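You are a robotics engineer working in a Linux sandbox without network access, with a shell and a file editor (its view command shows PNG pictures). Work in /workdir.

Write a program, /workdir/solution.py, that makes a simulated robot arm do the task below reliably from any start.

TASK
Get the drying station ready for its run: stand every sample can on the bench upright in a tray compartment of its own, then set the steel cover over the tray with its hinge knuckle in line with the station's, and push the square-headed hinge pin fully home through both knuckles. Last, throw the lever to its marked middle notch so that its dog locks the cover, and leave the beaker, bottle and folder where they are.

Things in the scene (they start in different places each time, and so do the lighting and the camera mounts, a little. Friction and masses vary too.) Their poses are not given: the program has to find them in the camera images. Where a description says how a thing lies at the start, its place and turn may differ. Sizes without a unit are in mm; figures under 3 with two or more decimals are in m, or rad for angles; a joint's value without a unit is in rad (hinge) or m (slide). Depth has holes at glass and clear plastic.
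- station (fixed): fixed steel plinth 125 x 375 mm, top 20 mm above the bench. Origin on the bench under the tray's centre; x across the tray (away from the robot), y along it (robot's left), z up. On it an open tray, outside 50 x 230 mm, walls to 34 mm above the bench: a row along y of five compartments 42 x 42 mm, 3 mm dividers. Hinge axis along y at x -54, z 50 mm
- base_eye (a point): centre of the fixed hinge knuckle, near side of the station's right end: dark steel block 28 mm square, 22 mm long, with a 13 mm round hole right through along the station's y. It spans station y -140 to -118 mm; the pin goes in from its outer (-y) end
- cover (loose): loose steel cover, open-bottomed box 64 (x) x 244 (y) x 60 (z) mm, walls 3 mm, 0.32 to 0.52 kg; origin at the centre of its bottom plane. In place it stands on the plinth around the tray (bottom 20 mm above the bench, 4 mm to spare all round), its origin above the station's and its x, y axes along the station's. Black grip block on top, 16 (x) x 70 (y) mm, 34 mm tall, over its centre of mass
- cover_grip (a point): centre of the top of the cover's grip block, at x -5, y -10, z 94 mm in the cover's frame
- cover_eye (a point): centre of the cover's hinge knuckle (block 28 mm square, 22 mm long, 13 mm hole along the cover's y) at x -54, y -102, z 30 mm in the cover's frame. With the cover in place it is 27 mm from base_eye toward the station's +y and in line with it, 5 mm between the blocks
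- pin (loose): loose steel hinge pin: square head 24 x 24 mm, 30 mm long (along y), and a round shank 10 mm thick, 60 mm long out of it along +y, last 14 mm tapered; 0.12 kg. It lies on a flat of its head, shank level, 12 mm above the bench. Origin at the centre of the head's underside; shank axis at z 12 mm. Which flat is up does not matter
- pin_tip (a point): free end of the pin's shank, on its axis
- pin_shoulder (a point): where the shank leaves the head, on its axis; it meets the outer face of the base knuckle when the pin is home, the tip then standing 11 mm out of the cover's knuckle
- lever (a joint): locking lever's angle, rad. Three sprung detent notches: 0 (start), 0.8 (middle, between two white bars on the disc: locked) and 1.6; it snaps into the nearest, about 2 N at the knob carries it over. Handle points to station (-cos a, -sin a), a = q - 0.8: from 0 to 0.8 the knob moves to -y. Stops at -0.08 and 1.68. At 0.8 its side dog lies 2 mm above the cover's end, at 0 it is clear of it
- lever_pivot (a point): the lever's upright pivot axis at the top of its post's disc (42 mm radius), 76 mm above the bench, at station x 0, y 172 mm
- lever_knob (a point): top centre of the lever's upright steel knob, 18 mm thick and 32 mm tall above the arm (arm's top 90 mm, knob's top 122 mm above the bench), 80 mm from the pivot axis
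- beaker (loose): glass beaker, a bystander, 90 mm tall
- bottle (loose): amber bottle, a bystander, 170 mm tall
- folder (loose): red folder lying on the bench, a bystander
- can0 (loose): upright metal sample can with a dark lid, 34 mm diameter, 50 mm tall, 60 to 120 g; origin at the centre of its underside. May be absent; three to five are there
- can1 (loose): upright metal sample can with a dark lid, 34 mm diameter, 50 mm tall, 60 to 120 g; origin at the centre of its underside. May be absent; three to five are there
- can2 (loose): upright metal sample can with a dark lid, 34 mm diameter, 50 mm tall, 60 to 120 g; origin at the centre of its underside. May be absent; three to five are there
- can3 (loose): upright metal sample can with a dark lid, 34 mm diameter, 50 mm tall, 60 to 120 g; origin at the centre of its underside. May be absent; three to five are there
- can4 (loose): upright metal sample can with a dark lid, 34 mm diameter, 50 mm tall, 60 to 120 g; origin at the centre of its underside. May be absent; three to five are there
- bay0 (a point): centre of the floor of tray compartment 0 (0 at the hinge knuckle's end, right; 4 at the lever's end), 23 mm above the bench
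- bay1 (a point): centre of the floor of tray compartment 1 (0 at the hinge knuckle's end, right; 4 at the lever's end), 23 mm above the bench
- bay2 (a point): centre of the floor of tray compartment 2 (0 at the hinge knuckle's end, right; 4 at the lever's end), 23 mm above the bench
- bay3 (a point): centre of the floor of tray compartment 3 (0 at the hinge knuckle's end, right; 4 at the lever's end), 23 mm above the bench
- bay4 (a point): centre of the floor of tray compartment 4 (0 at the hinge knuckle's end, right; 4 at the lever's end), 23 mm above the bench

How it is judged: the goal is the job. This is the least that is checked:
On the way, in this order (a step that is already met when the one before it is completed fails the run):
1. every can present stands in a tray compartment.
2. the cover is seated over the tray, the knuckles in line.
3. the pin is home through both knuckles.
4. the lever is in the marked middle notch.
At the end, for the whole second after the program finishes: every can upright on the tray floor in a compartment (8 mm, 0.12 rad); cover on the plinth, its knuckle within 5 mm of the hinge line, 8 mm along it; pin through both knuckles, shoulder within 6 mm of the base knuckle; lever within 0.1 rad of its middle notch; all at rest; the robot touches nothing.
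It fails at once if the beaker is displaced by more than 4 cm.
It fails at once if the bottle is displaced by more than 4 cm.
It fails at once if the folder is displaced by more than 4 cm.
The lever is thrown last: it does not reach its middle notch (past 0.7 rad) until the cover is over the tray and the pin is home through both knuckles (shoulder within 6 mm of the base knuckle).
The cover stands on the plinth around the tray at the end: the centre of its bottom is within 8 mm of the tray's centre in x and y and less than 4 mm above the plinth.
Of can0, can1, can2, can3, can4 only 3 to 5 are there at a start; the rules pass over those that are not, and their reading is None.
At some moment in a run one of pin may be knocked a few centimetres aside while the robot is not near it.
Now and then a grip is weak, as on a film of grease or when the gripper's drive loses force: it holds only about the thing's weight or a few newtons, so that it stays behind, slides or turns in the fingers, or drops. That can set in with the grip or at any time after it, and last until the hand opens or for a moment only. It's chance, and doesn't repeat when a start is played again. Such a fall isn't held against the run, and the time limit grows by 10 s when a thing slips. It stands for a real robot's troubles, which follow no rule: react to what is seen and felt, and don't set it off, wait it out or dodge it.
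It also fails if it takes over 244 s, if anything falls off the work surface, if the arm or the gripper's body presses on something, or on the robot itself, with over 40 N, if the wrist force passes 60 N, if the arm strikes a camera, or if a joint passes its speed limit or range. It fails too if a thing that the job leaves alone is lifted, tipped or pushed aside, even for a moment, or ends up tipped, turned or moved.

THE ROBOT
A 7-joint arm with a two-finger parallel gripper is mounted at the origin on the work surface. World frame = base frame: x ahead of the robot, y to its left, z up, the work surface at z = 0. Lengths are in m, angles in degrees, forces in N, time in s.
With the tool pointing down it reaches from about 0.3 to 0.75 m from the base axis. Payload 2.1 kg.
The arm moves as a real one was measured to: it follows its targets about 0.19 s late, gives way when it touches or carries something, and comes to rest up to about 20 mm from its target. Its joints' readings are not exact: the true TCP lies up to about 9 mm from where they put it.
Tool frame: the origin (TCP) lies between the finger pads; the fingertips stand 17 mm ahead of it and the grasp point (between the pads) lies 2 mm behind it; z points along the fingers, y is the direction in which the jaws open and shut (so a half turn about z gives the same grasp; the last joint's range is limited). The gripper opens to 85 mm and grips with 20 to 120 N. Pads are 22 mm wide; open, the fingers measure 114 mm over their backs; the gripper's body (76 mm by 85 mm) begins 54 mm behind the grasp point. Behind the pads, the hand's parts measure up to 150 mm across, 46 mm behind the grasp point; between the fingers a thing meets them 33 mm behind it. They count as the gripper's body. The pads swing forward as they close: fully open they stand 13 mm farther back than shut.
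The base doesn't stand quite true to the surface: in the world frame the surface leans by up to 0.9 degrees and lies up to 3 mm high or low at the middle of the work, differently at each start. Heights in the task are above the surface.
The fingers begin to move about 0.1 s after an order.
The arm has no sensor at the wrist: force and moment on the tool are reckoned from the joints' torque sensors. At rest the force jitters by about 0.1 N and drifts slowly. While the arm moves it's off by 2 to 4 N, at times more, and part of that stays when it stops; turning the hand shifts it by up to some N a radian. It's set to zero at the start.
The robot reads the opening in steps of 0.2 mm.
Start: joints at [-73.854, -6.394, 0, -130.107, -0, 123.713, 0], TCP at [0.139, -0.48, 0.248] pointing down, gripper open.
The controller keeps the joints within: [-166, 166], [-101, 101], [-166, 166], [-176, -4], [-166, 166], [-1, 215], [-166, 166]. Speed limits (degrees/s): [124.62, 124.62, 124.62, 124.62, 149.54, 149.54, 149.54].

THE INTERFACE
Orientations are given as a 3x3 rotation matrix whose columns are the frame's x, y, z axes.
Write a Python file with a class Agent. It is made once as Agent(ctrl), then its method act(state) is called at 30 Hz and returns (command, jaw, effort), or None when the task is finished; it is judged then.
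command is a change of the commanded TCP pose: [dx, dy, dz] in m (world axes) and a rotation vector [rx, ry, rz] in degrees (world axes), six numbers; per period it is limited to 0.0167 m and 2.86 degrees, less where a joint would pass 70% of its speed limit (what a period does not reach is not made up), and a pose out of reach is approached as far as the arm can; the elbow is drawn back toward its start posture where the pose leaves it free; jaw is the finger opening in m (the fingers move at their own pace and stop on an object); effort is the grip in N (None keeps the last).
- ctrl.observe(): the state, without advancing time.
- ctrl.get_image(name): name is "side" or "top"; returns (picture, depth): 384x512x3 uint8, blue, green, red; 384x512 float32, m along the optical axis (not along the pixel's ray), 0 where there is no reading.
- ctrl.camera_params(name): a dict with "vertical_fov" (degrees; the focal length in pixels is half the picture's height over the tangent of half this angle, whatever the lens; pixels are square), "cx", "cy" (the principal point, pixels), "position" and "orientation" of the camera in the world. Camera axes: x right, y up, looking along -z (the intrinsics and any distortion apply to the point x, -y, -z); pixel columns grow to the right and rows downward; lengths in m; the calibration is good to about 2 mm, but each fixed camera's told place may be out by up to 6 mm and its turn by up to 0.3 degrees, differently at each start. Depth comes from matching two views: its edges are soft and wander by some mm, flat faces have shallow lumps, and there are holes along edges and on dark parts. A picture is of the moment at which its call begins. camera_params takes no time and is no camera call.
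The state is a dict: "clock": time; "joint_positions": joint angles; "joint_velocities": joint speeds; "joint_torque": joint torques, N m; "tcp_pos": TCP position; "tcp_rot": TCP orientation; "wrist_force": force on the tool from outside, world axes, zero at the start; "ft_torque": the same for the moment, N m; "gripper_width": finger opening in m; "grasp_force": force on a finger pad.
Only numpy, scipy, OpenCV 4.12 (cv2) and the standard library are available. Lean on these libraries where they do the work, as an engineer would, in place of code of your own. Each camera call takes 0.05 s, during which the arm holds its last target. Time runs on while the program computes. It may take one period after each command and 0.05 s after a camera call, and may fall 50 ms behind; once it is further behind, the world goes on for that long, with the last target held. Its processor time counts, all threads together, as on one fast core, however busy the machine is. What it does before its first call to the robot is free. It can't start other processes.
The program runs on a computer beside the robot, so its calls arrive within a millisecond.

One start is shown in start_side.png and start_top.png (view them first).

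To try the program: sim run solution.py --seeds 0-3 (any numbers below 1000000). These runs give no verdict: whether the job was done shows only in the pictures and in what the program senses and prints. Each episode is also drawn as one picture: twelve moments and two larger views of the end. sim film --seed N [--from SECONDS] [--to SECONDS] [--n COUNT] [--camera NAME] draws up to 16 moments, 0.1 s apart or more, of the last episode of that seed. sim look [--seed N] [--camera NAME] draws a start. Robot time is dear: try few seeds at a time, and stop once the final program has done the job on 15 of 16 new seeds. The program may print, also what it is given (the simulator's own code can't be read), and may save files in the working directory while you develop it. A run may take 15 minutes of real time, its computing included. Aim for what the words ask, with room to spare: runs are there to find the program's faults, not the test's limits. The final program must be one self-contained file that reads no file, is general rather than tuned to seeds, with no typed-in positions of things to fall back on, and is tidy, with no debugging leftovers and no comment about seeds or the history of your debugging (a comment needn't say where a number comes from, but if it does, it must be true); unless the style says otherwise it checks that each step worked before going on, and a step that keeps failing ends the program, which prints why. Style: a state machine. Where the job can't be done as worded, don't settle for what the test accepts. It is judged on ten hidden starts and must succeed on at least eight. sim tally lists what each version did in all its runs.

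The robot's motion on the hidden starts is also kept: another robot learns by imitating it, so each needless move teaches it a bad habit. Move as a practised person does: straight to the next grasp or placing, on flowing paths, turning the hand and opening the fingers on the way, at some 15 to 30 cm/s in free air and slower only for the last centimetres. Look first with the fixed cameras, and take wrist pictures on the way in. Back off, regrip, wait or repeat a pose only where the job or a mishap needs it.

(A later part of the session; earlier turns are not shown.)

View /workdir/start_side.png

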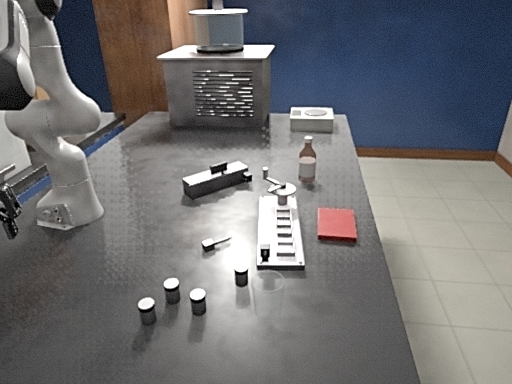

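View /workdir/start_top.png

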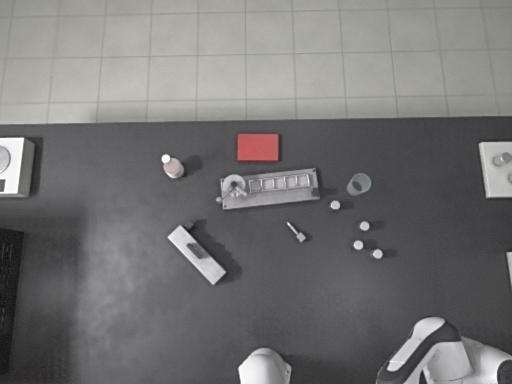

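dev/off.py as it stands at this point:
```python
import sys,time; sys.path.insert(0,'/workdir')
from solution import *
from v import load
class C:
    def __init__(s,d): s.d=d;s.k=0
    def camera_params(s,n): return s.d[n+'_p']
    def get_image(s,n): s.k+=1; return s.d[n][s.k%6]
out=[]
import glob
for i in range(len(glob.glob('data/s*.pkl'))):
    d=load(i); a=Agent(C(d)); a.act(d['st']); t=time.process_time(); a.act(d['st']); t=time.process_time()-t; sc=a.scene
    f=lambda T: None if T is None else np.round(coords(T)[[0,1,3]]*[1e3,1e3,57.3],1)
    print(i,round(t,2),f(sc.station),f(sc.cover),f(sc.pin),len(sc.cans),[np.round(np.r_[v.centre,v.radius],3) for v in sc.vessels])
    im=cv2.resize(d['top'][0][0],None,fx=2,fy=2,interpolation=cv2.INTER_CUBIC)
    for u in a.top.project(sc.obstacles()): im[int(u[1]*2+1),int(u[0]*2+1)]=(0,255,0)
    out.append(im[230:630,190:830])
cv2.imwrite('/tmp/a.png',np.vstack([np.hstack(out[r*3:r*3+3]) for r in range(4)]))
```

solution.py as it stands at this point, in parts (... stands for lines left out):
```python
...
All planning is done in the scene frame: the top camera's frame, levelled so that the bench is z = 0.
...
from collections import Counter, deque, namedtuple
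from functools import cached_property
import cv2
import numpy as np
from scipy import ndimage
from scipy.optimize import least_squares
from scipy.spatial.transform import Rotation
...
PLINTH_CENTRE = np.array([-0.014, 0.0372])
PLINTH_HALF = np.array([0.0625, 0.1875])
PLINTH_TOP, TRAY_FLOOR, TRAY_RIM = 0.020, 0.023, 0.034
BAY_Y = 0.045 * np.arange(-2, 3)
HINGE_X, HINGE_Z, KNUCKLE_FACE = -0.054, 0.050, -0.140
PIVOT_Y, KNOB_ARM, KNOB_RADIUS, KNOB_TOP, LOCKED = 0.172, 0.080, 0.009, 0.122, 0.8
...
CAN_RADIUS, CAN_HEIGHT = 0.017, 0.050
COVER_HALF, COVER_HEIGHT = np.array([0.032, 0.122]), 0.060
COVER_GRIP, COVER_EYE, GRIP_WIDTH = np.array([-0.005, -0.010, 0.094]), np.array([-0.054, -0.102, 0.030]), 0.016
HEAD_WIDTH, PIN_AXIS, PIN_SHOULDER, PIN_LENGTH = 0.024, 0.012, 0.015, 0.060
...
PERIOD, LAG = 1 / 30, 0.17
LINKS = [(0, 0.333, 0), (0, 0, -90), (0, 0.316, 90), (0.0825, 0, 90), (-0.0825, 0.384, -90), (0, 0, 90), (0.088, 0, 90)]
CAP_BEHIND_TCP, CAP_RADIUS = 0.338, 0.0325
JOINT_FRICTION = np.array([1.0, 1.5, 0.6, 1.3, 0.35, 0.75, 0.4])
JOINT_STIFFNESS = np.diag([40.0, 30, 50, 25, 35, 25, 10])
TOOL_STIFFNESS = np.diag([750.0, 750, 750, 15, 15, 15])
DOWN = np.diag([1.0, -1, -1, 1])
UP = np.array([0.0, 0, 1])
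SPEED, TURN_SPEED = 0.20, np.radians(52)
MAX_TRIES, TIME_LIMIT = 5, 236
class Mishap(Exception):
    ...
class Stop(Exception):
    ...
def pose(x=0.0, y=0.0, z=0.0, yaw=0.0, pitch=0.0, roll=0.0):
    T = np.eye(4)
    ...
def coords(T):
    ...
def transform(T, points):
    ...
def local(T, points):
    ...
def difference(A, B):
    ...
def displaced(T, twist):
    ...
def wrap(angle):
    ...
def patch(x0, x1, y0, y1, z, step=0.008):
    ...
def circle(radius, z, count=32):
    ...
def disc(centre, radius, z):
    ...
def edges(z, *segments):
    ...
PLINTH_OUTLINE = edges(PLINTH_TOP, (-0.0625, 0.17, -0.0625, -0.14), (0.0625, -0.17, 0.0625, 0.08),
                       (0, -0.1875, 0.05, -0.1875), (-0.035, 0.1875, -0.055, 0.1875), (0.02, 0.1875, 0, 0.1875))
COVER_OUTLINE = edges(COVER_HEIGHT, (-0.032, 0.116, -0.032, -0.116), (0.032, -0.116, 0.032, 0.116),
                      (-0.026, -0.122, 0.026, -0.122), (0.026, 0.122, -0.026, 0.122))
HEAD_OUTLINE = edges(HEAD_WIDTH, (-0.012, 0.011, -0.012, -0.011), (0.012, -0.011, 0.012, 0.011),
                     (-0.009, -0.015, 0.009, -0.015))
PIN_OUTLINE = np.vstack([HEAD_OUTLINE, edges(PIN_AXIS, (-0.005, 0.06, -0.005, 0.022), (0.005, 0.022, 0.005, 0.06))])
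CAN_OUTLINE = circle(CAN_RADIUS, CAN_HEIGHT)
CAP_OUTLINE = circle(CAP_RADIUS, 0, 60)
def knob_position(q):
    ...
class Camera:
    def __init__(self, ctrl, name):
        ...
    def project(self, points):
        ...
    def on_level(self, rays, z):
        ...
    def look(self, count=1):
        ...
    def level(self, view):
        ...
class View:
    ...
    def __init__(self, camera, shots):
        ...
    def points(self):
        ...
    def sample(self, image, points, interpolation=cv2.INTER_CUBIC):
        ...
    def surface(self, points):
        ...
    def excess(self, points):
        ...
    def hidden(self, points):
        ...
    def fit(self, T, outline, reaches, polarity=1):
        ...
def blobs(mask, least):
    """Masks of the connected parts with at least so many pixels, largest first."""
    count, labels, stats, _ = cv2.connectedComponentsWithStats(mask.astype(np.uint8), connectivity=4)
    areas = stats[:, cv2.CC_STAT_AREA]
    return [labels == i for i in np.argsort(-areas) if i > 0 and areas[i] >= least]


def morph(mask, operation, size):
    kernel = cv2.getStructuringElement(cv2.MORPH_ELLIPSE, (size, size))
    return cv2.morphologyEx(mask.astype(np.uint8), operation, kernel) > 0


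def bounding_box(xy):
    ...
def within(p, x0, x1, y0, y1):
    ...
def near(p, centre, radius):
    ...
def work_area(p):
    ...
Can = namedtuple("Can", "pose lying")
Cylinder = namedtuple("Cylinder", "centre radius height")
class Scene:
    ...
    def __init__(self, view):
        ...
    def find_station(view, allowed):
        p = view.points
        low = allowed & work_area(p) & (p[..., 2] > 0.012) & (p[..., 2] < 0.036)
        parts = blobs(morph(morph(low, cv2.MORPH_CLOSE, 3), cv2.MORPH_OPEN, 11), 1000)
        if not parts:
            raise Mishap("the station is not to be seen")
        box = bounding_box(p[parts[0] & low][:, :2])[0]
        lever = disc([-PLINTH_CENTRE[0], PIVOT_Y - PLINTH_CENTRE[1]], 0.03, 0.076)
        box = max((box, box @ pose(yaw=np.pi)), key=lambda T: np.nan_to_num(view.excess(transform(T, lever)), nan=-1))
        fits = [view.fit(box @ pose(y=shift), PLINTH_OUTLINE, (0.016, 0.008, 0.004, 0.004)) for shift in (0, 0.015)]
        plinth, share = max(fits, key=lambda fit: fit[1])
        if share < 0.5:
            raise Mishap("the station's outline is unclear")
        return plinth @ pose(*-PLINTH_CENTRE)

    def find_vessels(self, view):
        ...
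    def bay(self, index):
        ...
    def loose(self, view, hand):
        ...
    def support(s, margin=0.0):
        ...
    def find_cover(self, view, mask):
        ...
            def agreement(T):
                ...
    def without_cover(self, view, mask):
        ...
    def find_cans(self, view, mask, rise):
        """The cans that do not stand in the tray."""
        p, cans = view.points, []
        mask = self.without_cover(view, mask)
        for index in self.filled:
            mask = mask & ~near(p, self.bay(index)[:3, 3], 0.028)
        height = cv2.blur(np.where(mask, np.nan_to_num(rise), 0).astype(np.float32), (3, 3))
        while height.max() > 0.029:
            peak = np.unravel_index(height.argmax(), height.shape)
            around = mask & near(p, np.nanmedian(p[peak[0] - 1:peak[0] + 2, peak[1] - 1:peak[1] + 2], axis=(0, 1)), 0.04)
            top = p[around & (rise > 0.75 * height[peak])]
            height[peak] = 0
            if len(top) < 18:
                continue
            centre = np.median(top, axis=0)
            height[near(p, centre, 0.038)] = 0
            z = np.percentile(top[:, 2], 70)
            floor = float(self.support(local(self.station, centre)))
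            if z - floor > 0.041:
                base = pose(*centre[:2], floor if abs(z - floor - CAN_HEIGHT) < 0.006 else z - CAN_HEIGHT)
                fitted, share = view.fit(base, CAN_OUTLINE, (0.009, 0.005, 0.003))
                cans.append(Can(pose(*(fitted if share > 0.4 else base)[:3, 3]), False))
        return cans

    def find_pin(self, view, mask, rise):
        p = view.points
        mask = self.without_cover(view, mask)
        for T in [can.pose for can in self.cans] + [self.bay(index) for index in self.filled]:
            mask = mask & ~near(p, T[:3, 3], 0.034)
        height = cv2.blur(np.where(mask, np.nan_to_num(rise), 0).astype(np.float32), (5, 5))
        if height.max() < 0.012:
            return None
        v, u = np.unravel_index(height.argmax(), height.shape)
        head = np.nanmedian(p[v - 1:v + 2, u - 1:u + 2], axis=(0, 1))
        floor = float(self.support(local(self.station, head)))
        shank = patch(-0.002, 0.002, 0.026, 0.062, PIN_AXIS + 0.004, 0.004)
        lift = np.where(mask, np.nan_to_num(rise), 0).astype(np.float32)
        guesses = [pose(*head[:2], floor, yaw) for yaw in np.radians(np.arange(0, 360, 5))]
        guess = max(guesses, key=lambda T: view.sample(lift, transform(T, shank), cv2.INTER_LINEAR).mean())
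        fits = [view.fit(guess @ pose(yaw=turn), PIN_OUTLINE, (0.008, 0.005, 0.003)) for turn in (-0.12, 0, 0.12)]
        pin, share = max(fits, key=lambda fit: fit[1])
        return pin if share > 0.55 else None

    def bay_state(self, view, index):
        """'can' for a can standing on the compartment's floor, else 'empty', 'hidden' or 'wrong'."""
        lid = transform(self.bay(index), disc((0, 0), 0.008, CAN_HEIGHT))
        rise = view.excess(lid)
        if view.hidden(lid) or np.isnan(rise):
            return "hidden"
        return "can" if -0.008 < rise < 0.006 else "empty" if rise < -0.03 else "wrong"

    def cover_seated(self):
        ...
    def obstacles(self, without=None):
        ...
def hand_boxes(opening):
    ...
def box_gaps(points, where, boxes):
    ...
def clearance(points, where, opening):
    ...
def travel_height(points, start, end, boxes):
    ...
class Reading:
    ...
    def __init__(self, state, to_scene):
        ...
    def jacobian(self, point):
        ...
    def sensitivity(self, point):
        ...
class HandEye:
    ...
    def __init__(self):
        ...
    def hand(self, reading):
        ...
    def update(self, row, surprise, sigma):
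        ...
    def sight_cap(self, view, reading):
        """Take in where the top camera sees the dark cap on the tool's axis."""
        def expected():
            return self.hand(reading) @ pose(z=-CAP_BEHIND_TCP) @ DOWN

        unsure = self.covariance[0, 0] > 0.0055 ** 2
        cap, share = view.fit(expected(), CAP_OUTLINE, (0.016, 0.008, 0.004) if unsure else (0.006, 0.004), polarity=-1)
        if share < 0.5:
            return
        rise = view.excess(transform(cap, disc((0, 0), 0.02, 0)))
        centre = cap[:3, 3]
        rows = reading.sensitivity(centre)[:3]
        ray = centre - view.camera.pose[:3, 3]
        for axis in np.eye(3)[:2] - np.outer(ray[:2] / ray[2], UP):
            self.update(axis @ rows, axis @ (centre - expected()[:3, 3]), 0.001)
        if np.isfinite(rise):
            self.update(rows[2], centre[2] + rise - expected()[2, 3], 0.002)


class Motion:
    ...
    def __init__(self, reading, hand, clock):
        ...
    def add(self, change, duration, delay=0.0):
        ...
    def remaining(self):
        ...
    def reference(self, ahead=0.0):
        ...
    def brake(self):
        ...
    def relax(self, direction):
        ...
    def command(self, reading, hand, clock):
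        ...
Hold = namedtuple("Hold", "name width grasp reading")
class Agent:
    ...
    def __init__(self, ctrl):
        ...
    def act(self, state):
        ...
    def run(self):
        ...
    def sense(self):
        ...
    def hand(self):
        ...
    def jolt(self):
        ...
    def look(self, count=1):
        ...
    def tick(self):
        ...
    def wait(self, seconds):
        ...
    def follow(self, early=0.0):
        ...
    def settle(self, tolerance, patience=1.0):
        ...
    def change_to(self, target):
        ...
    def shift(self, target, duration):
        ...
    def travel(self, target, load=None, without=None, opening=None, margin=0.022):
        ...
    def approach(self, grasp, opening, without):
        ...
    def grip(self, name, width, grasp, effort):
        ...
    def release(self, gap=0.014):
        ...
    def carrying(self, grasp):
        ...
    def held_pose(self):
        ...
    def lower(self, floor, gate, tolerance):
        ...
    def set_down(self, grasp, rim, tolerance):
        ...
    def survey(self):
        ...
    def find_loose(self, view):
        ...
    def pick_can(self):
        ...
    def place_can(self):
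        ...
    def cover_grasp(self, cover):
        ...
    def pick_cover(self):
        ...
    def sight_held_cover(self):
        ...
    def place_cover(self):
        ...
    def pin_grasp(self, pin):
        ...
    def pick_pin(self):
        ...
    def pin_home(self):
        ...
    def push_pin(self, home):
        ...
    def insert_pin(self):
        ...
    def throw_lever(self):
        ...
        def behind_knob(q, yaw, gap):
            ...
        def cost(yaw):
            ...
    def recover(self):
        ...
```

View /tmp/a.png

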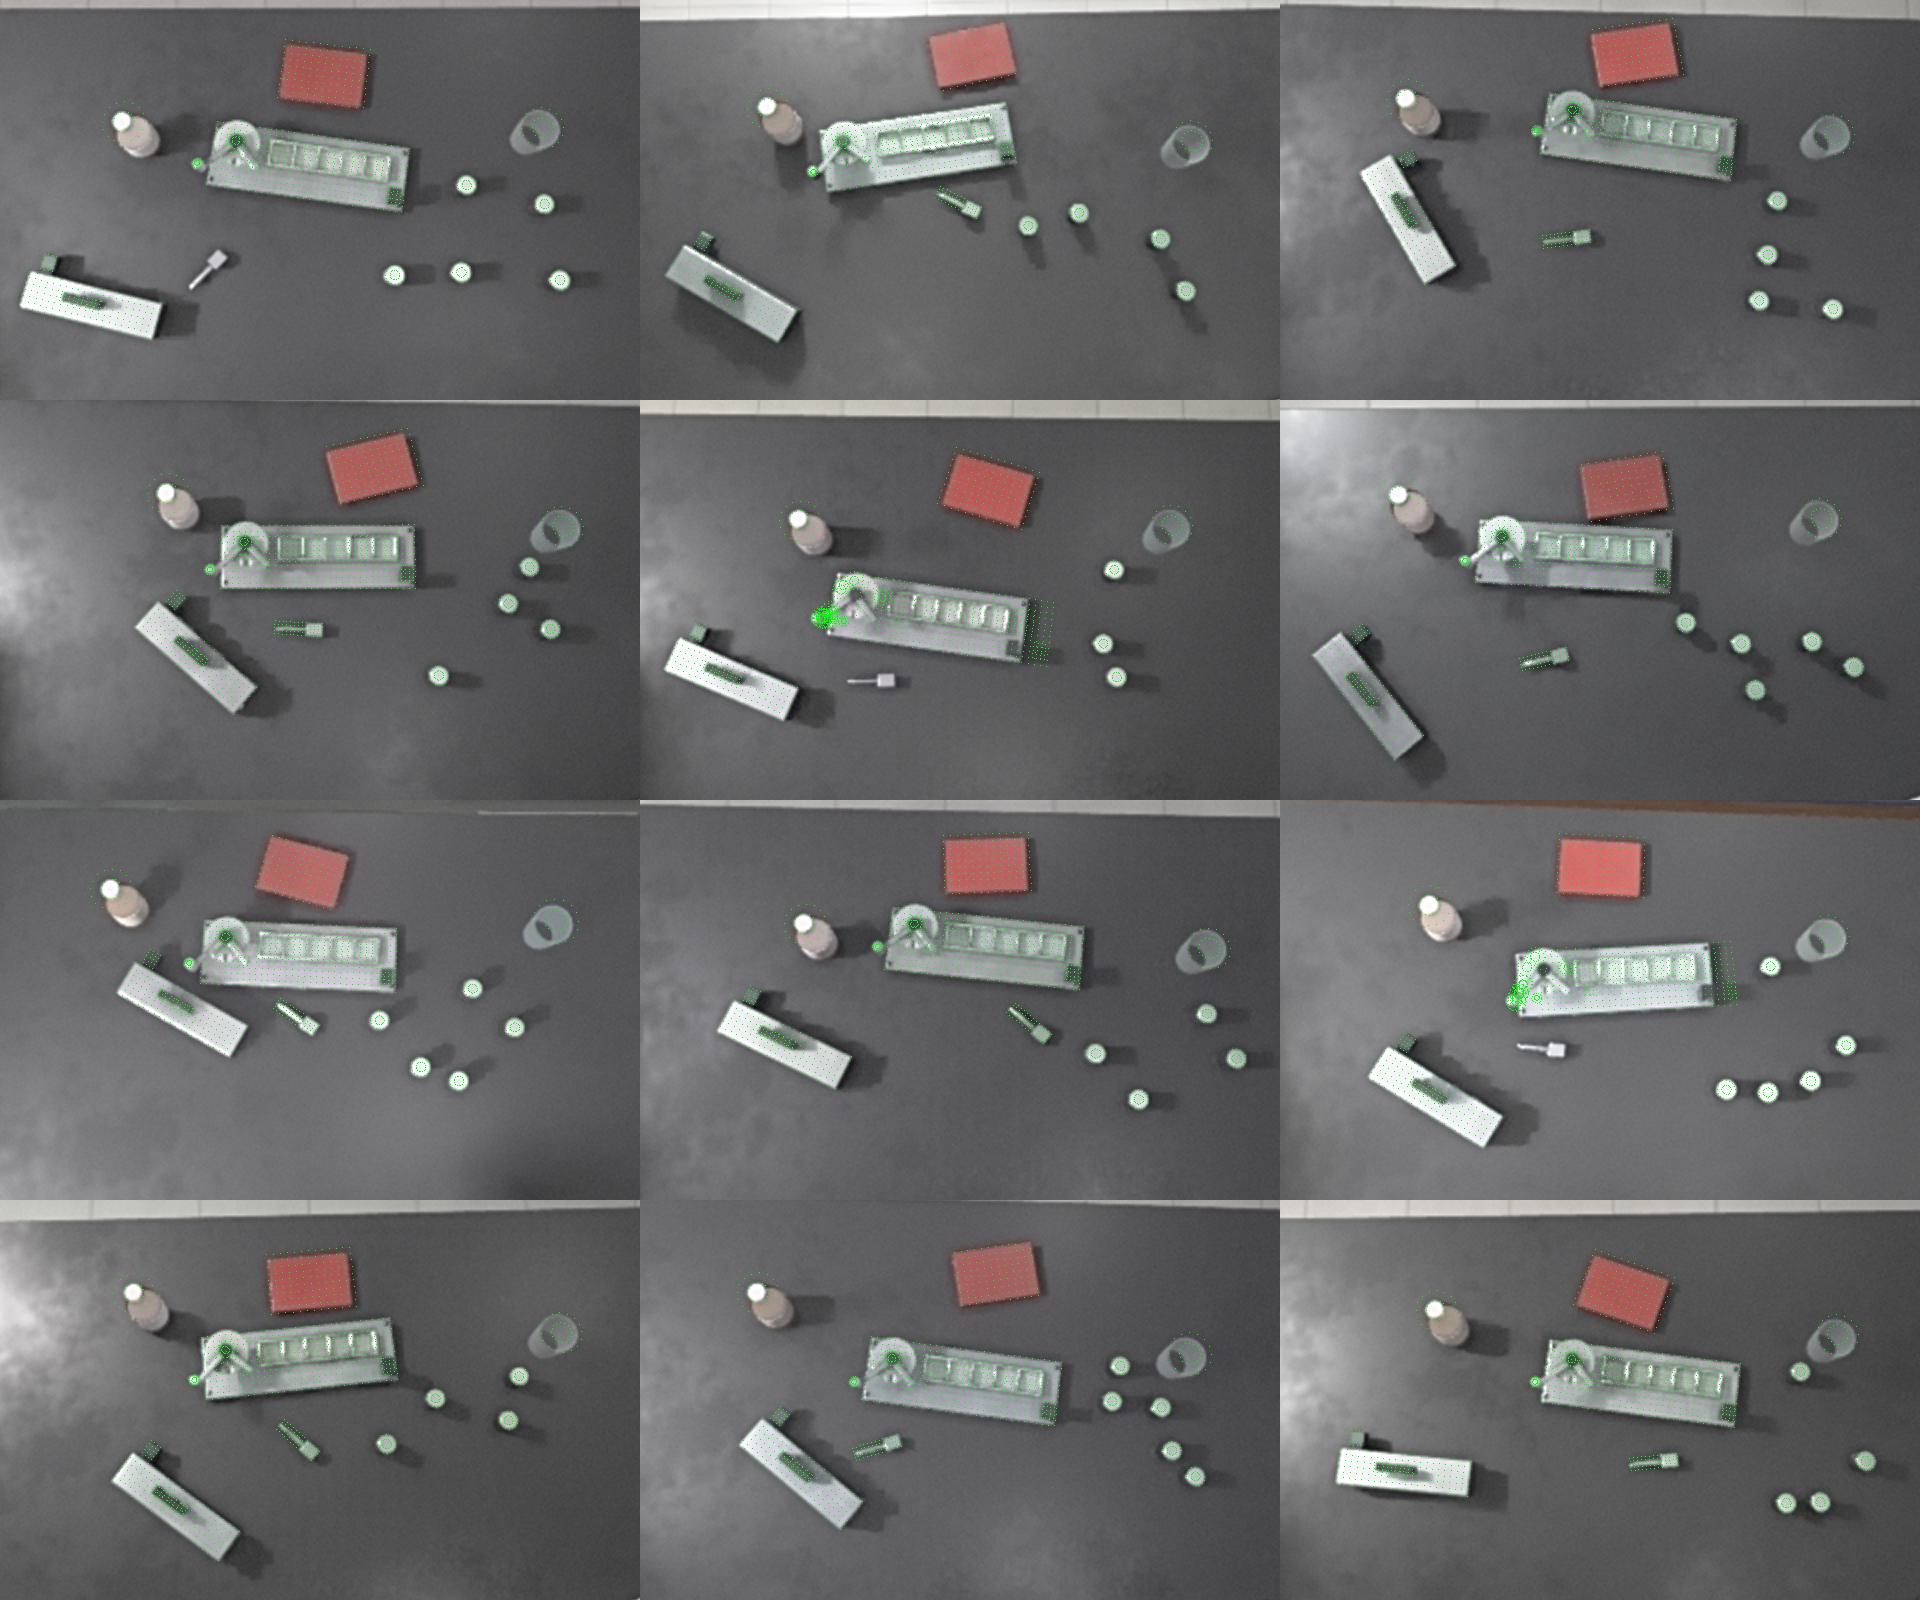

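```bash
cd /workdir; cat > dev/ed.py <<'E'
def rep(a,b,path='/workdir/solution.py'):
    s=open(path).read(); assert s.count(a)==1,(s.count(a),a); open(path,'w').write(s.replace(a,b))
def between(a,b,new,path='/workdir/solution.py'):
    s=open(path).read(); assert s.count(a)==1,(s.count(a),a); i=s.index(a); j=s.index(b,i) if b else len(s); open(path,'w').write(s[:i]+new+s[j:])
E
cat > /tmp/e.py <<'E'
import sys; sys.path.insert(0,'/workdir/dev')
from ed import *
between("        box = bounding_box(p[parts[0] & low]","        if share < 0.5:\n            raise Mishap(\"the station's",'''        # The lever hides one end of the plinth, so the guess is laid against the other.
        box, _, length = bounding_box(p[parts[0] & low][:, :2])
        guesses = [box @ pose(yaw=turn) @ pose(y=PLINTH_HALF[1] - length / 2) for turn in (0, np.pi)]
        lever = disc([-PLINTH_CENTRE[0], PIVOT_Y - PLINTH_CENTRE[1]], 0.03, 0.076)
        guess = max(guesses, key=lambda T: np.sum(abs(view.surface(transform(T, lever))[:, 2] - 0.08) < 0.02))
        plinth, share = view.fit(guess, PLINTH_OUTLINE, (0.016, 0.008, 0.004, 0.004))
''')
between("        height = cv2.blur(np.where(mask, np.nan_to_num(rise), 0).astype(np.float32), (5, 5))","    def bay_state",'''        rise = np.where(mask, np.nan_to_num(rise), 0).astype(np.float32)
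        shank = patch(-0.002, 0.002, 0.026, 0.062, PIN_AXIS + 0.004, 0.004)
        for head, height in peaks(p, cv2.blur(rise, (5, 5)), 0.012, 6):
            floor = float(self.support(local(self.station, head)))
            guesses = [pose(*head[:2], floor, yaw) for yaw in np.radians(np.arange(0, 360, 6))]
            guess = max(guesses, key=lambda T: view.sample(rise, transform(T, shank), cv2.INTER_LINEAR).mean())
            if height > 0.034 or not abs(view.excess(transform(guess, shank))) < 0.016:
                continue
            fits = [view.fit(guess @ pose(yaw=turn), PIN_OUTLINE, (0.008, 0.005, 0.003)) for turn in (-0.1, 0.1)]
            pin, share = max(fits, key=lambda fit: fit[1])
            if share > 0.65:
                return pin
        return None

''')
between("        while height.max() > 0.029:","            z = np.percentile",'''        for peak, level in peaks(p, height, 0.029, 12):
            top = p[mask & near(p, peak, 0.036) & (rise > 0.75 * level)]
            if len(top) < 18:
                continue
            centre = np.median(top, axis=0)
''')
rep('''def morph(mask''','''def peaks(points, height, least, most):
    """Place and height of the separate summits of a height image, highest first."""
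    summits = (height > least) & (height >= cv2.dilate(height, np.ones((9, 9), np.uint8)))
    found = []
    for v, u in np.argwhere(summits)[np.argsort(-height[summits])]:
        around = points[max(v - 1, 0):v + 2, max(u - 1, 0):u + 2].reshape(-1, 3)
        place = np.nanmedian(around, axis=0)
        if np.isfinite(place).all() and not any(near(place, other, 0.034) for other, _ in found):
            found.append((place, height[v, u]))
    return found[:most]


def morph(mask''')
E
python3 /tmp/e.py; cat >> dev/off.py <<'E'
E
sed -i 's/^out=\[\]/out=[]\n_f=View.fit\ndef ff(s,T,o,r,polarity=1):\n    x=_f(s,T,o,r,polarity); print("%d:%.2f"%(len(o),x[1]),end=" "); return x\nView.fit=ff/' dev/off.py;  OMP_NUM_THREADS=1 python3 dev/off.py | cut -c1-190
```

```text
224:1.00 196:1.00 32:1.00 32:0.94 32:0.94 32:0.97 32:0.94 53:0.00 53:0.00 53:0.98 53:0.98 0 0.41 [629.9 -19.9  -8.5] [362.9 409.7 166.1] [445.1 189.8  45.2] 5 [array([0.672, 0.335, 0.036], d
224:0.96 196:1.00 32:1.00 32:1.00 32:1.00 32:0.94 53:0.94 53:0.98 1 0.34 [680.7  59.9   7.8] [382.4 439.5 149.7] [533.5  -9.6 -28.5] 4 [array([0.701, 0.353, 0.036], dtype=float32), array([ 0
224:1.00 196:0.99 32:1.00 32:1.00 32:0.91 32:0.97 53:0.94 53:0.96 2 0.35 [ 695.8 -117.8   -7. ] [512.  354.8 123. ] [486.5  29.7   8.3] 4 [array([0.708, 0.341, 0.036], dtype=float32), array(
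224:1.00 196:0.96 32:1.00 32:1.00 32:1.00 32:1.00 53:0.96 53:0.98 3 0.37 [631.5  -9.1   1.4] [417.4 248.  141. ] [475.1  31.6  -2.6] 4 [array([0.695, 0.291, 0.036], dtype=float32), array([ 0
224:1.00 196:1.00 32:1.00 32:1.00 32:0.91 53:0.74 53:0.83 4 0.39 [531.8  39.4  -7.5] [397.6 439.5 158.6] [400.9 154.2   3.3] 3 [array([0.672, 0.302, 0.036], dtype=float32), array([ 0.691, -0
224:0.98 196:1.00 32:0.97 32:1.00 32:1.00 32:1.00 32:0.94 53:0.94 53:0.94 5 0.43 [644.3   9.7  -4. ] [372.1 424.5 129.7] [440.6  78.1  12.3] 5 [array([0.711, 0.35 , 0.036], dtype=float32), a
224:0.96 196:1.00 32:1.00 32:1.00 32:0.94 32:0.91 32:0.97 53:0.94 53:0.96 6 0.42 [656.8  -2.5  -1.9] [535.5 248.3 151.4] [508.2  14.1 -34. ] 5 [array([0.729, 0.361, 0.036], dtype=float32), a
224:1.00 196:1.00 32:1.00 32:1.00 32:1.00 32:1.00 53:0.94 53:0.92 7 0.35 [667.3 -63.   -4.6] [456.  341.1 156.5] [ 492.3 -134.5  -39.5] 4 [array([0.655, 0.292, 0.036], dtype=float32), array(
224:0.97 196:0.99 32:1.00 32:0.91 32:0.94 32:0.94 32:1.00 53:0.92 53:0.92 8 0.44 [611.5 -76.9   4.8] [364.4 283.9 150.7] [455.8  67.6  -5.2] 5 [array([0.691, 0.291, 0.036], dtype=float32), a
224:1.00 196:1.00 32:0.97 32:0.97 32:1.00 32:1.00 53:1.00 53:1.00 9 0.42 [664.4   7.7   4.6] [368.5 276.  143. ] [466.1  27.9 -43.3] 4 [array([0.741, 0.332, 0.036], dtype=float32), array([ 0
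224:1.00 196:1.00 32:1.00 32:1.00 32:0.88 32:1.00 32:0.94 53:0.85 53:0.85 10 0.45 [577.8 -50.2  -6.2] [384.  282.6 142.5] [445.4 119.6  18.4] 5 [array([0.693, 0.352, 0.036], dtype=float32), 
224:1.00 196:0.99 32:1.00 32:1.00 32:1.00 32:0.94 53:0.51 53:0.91 11 0.39 [590.1 -99.   -8. ] [414.1 384.1 174.1] [ 430.9 -111.7    5.7] 4 [array([0.688, 0.308, 0.036], dtype=float32), array
```

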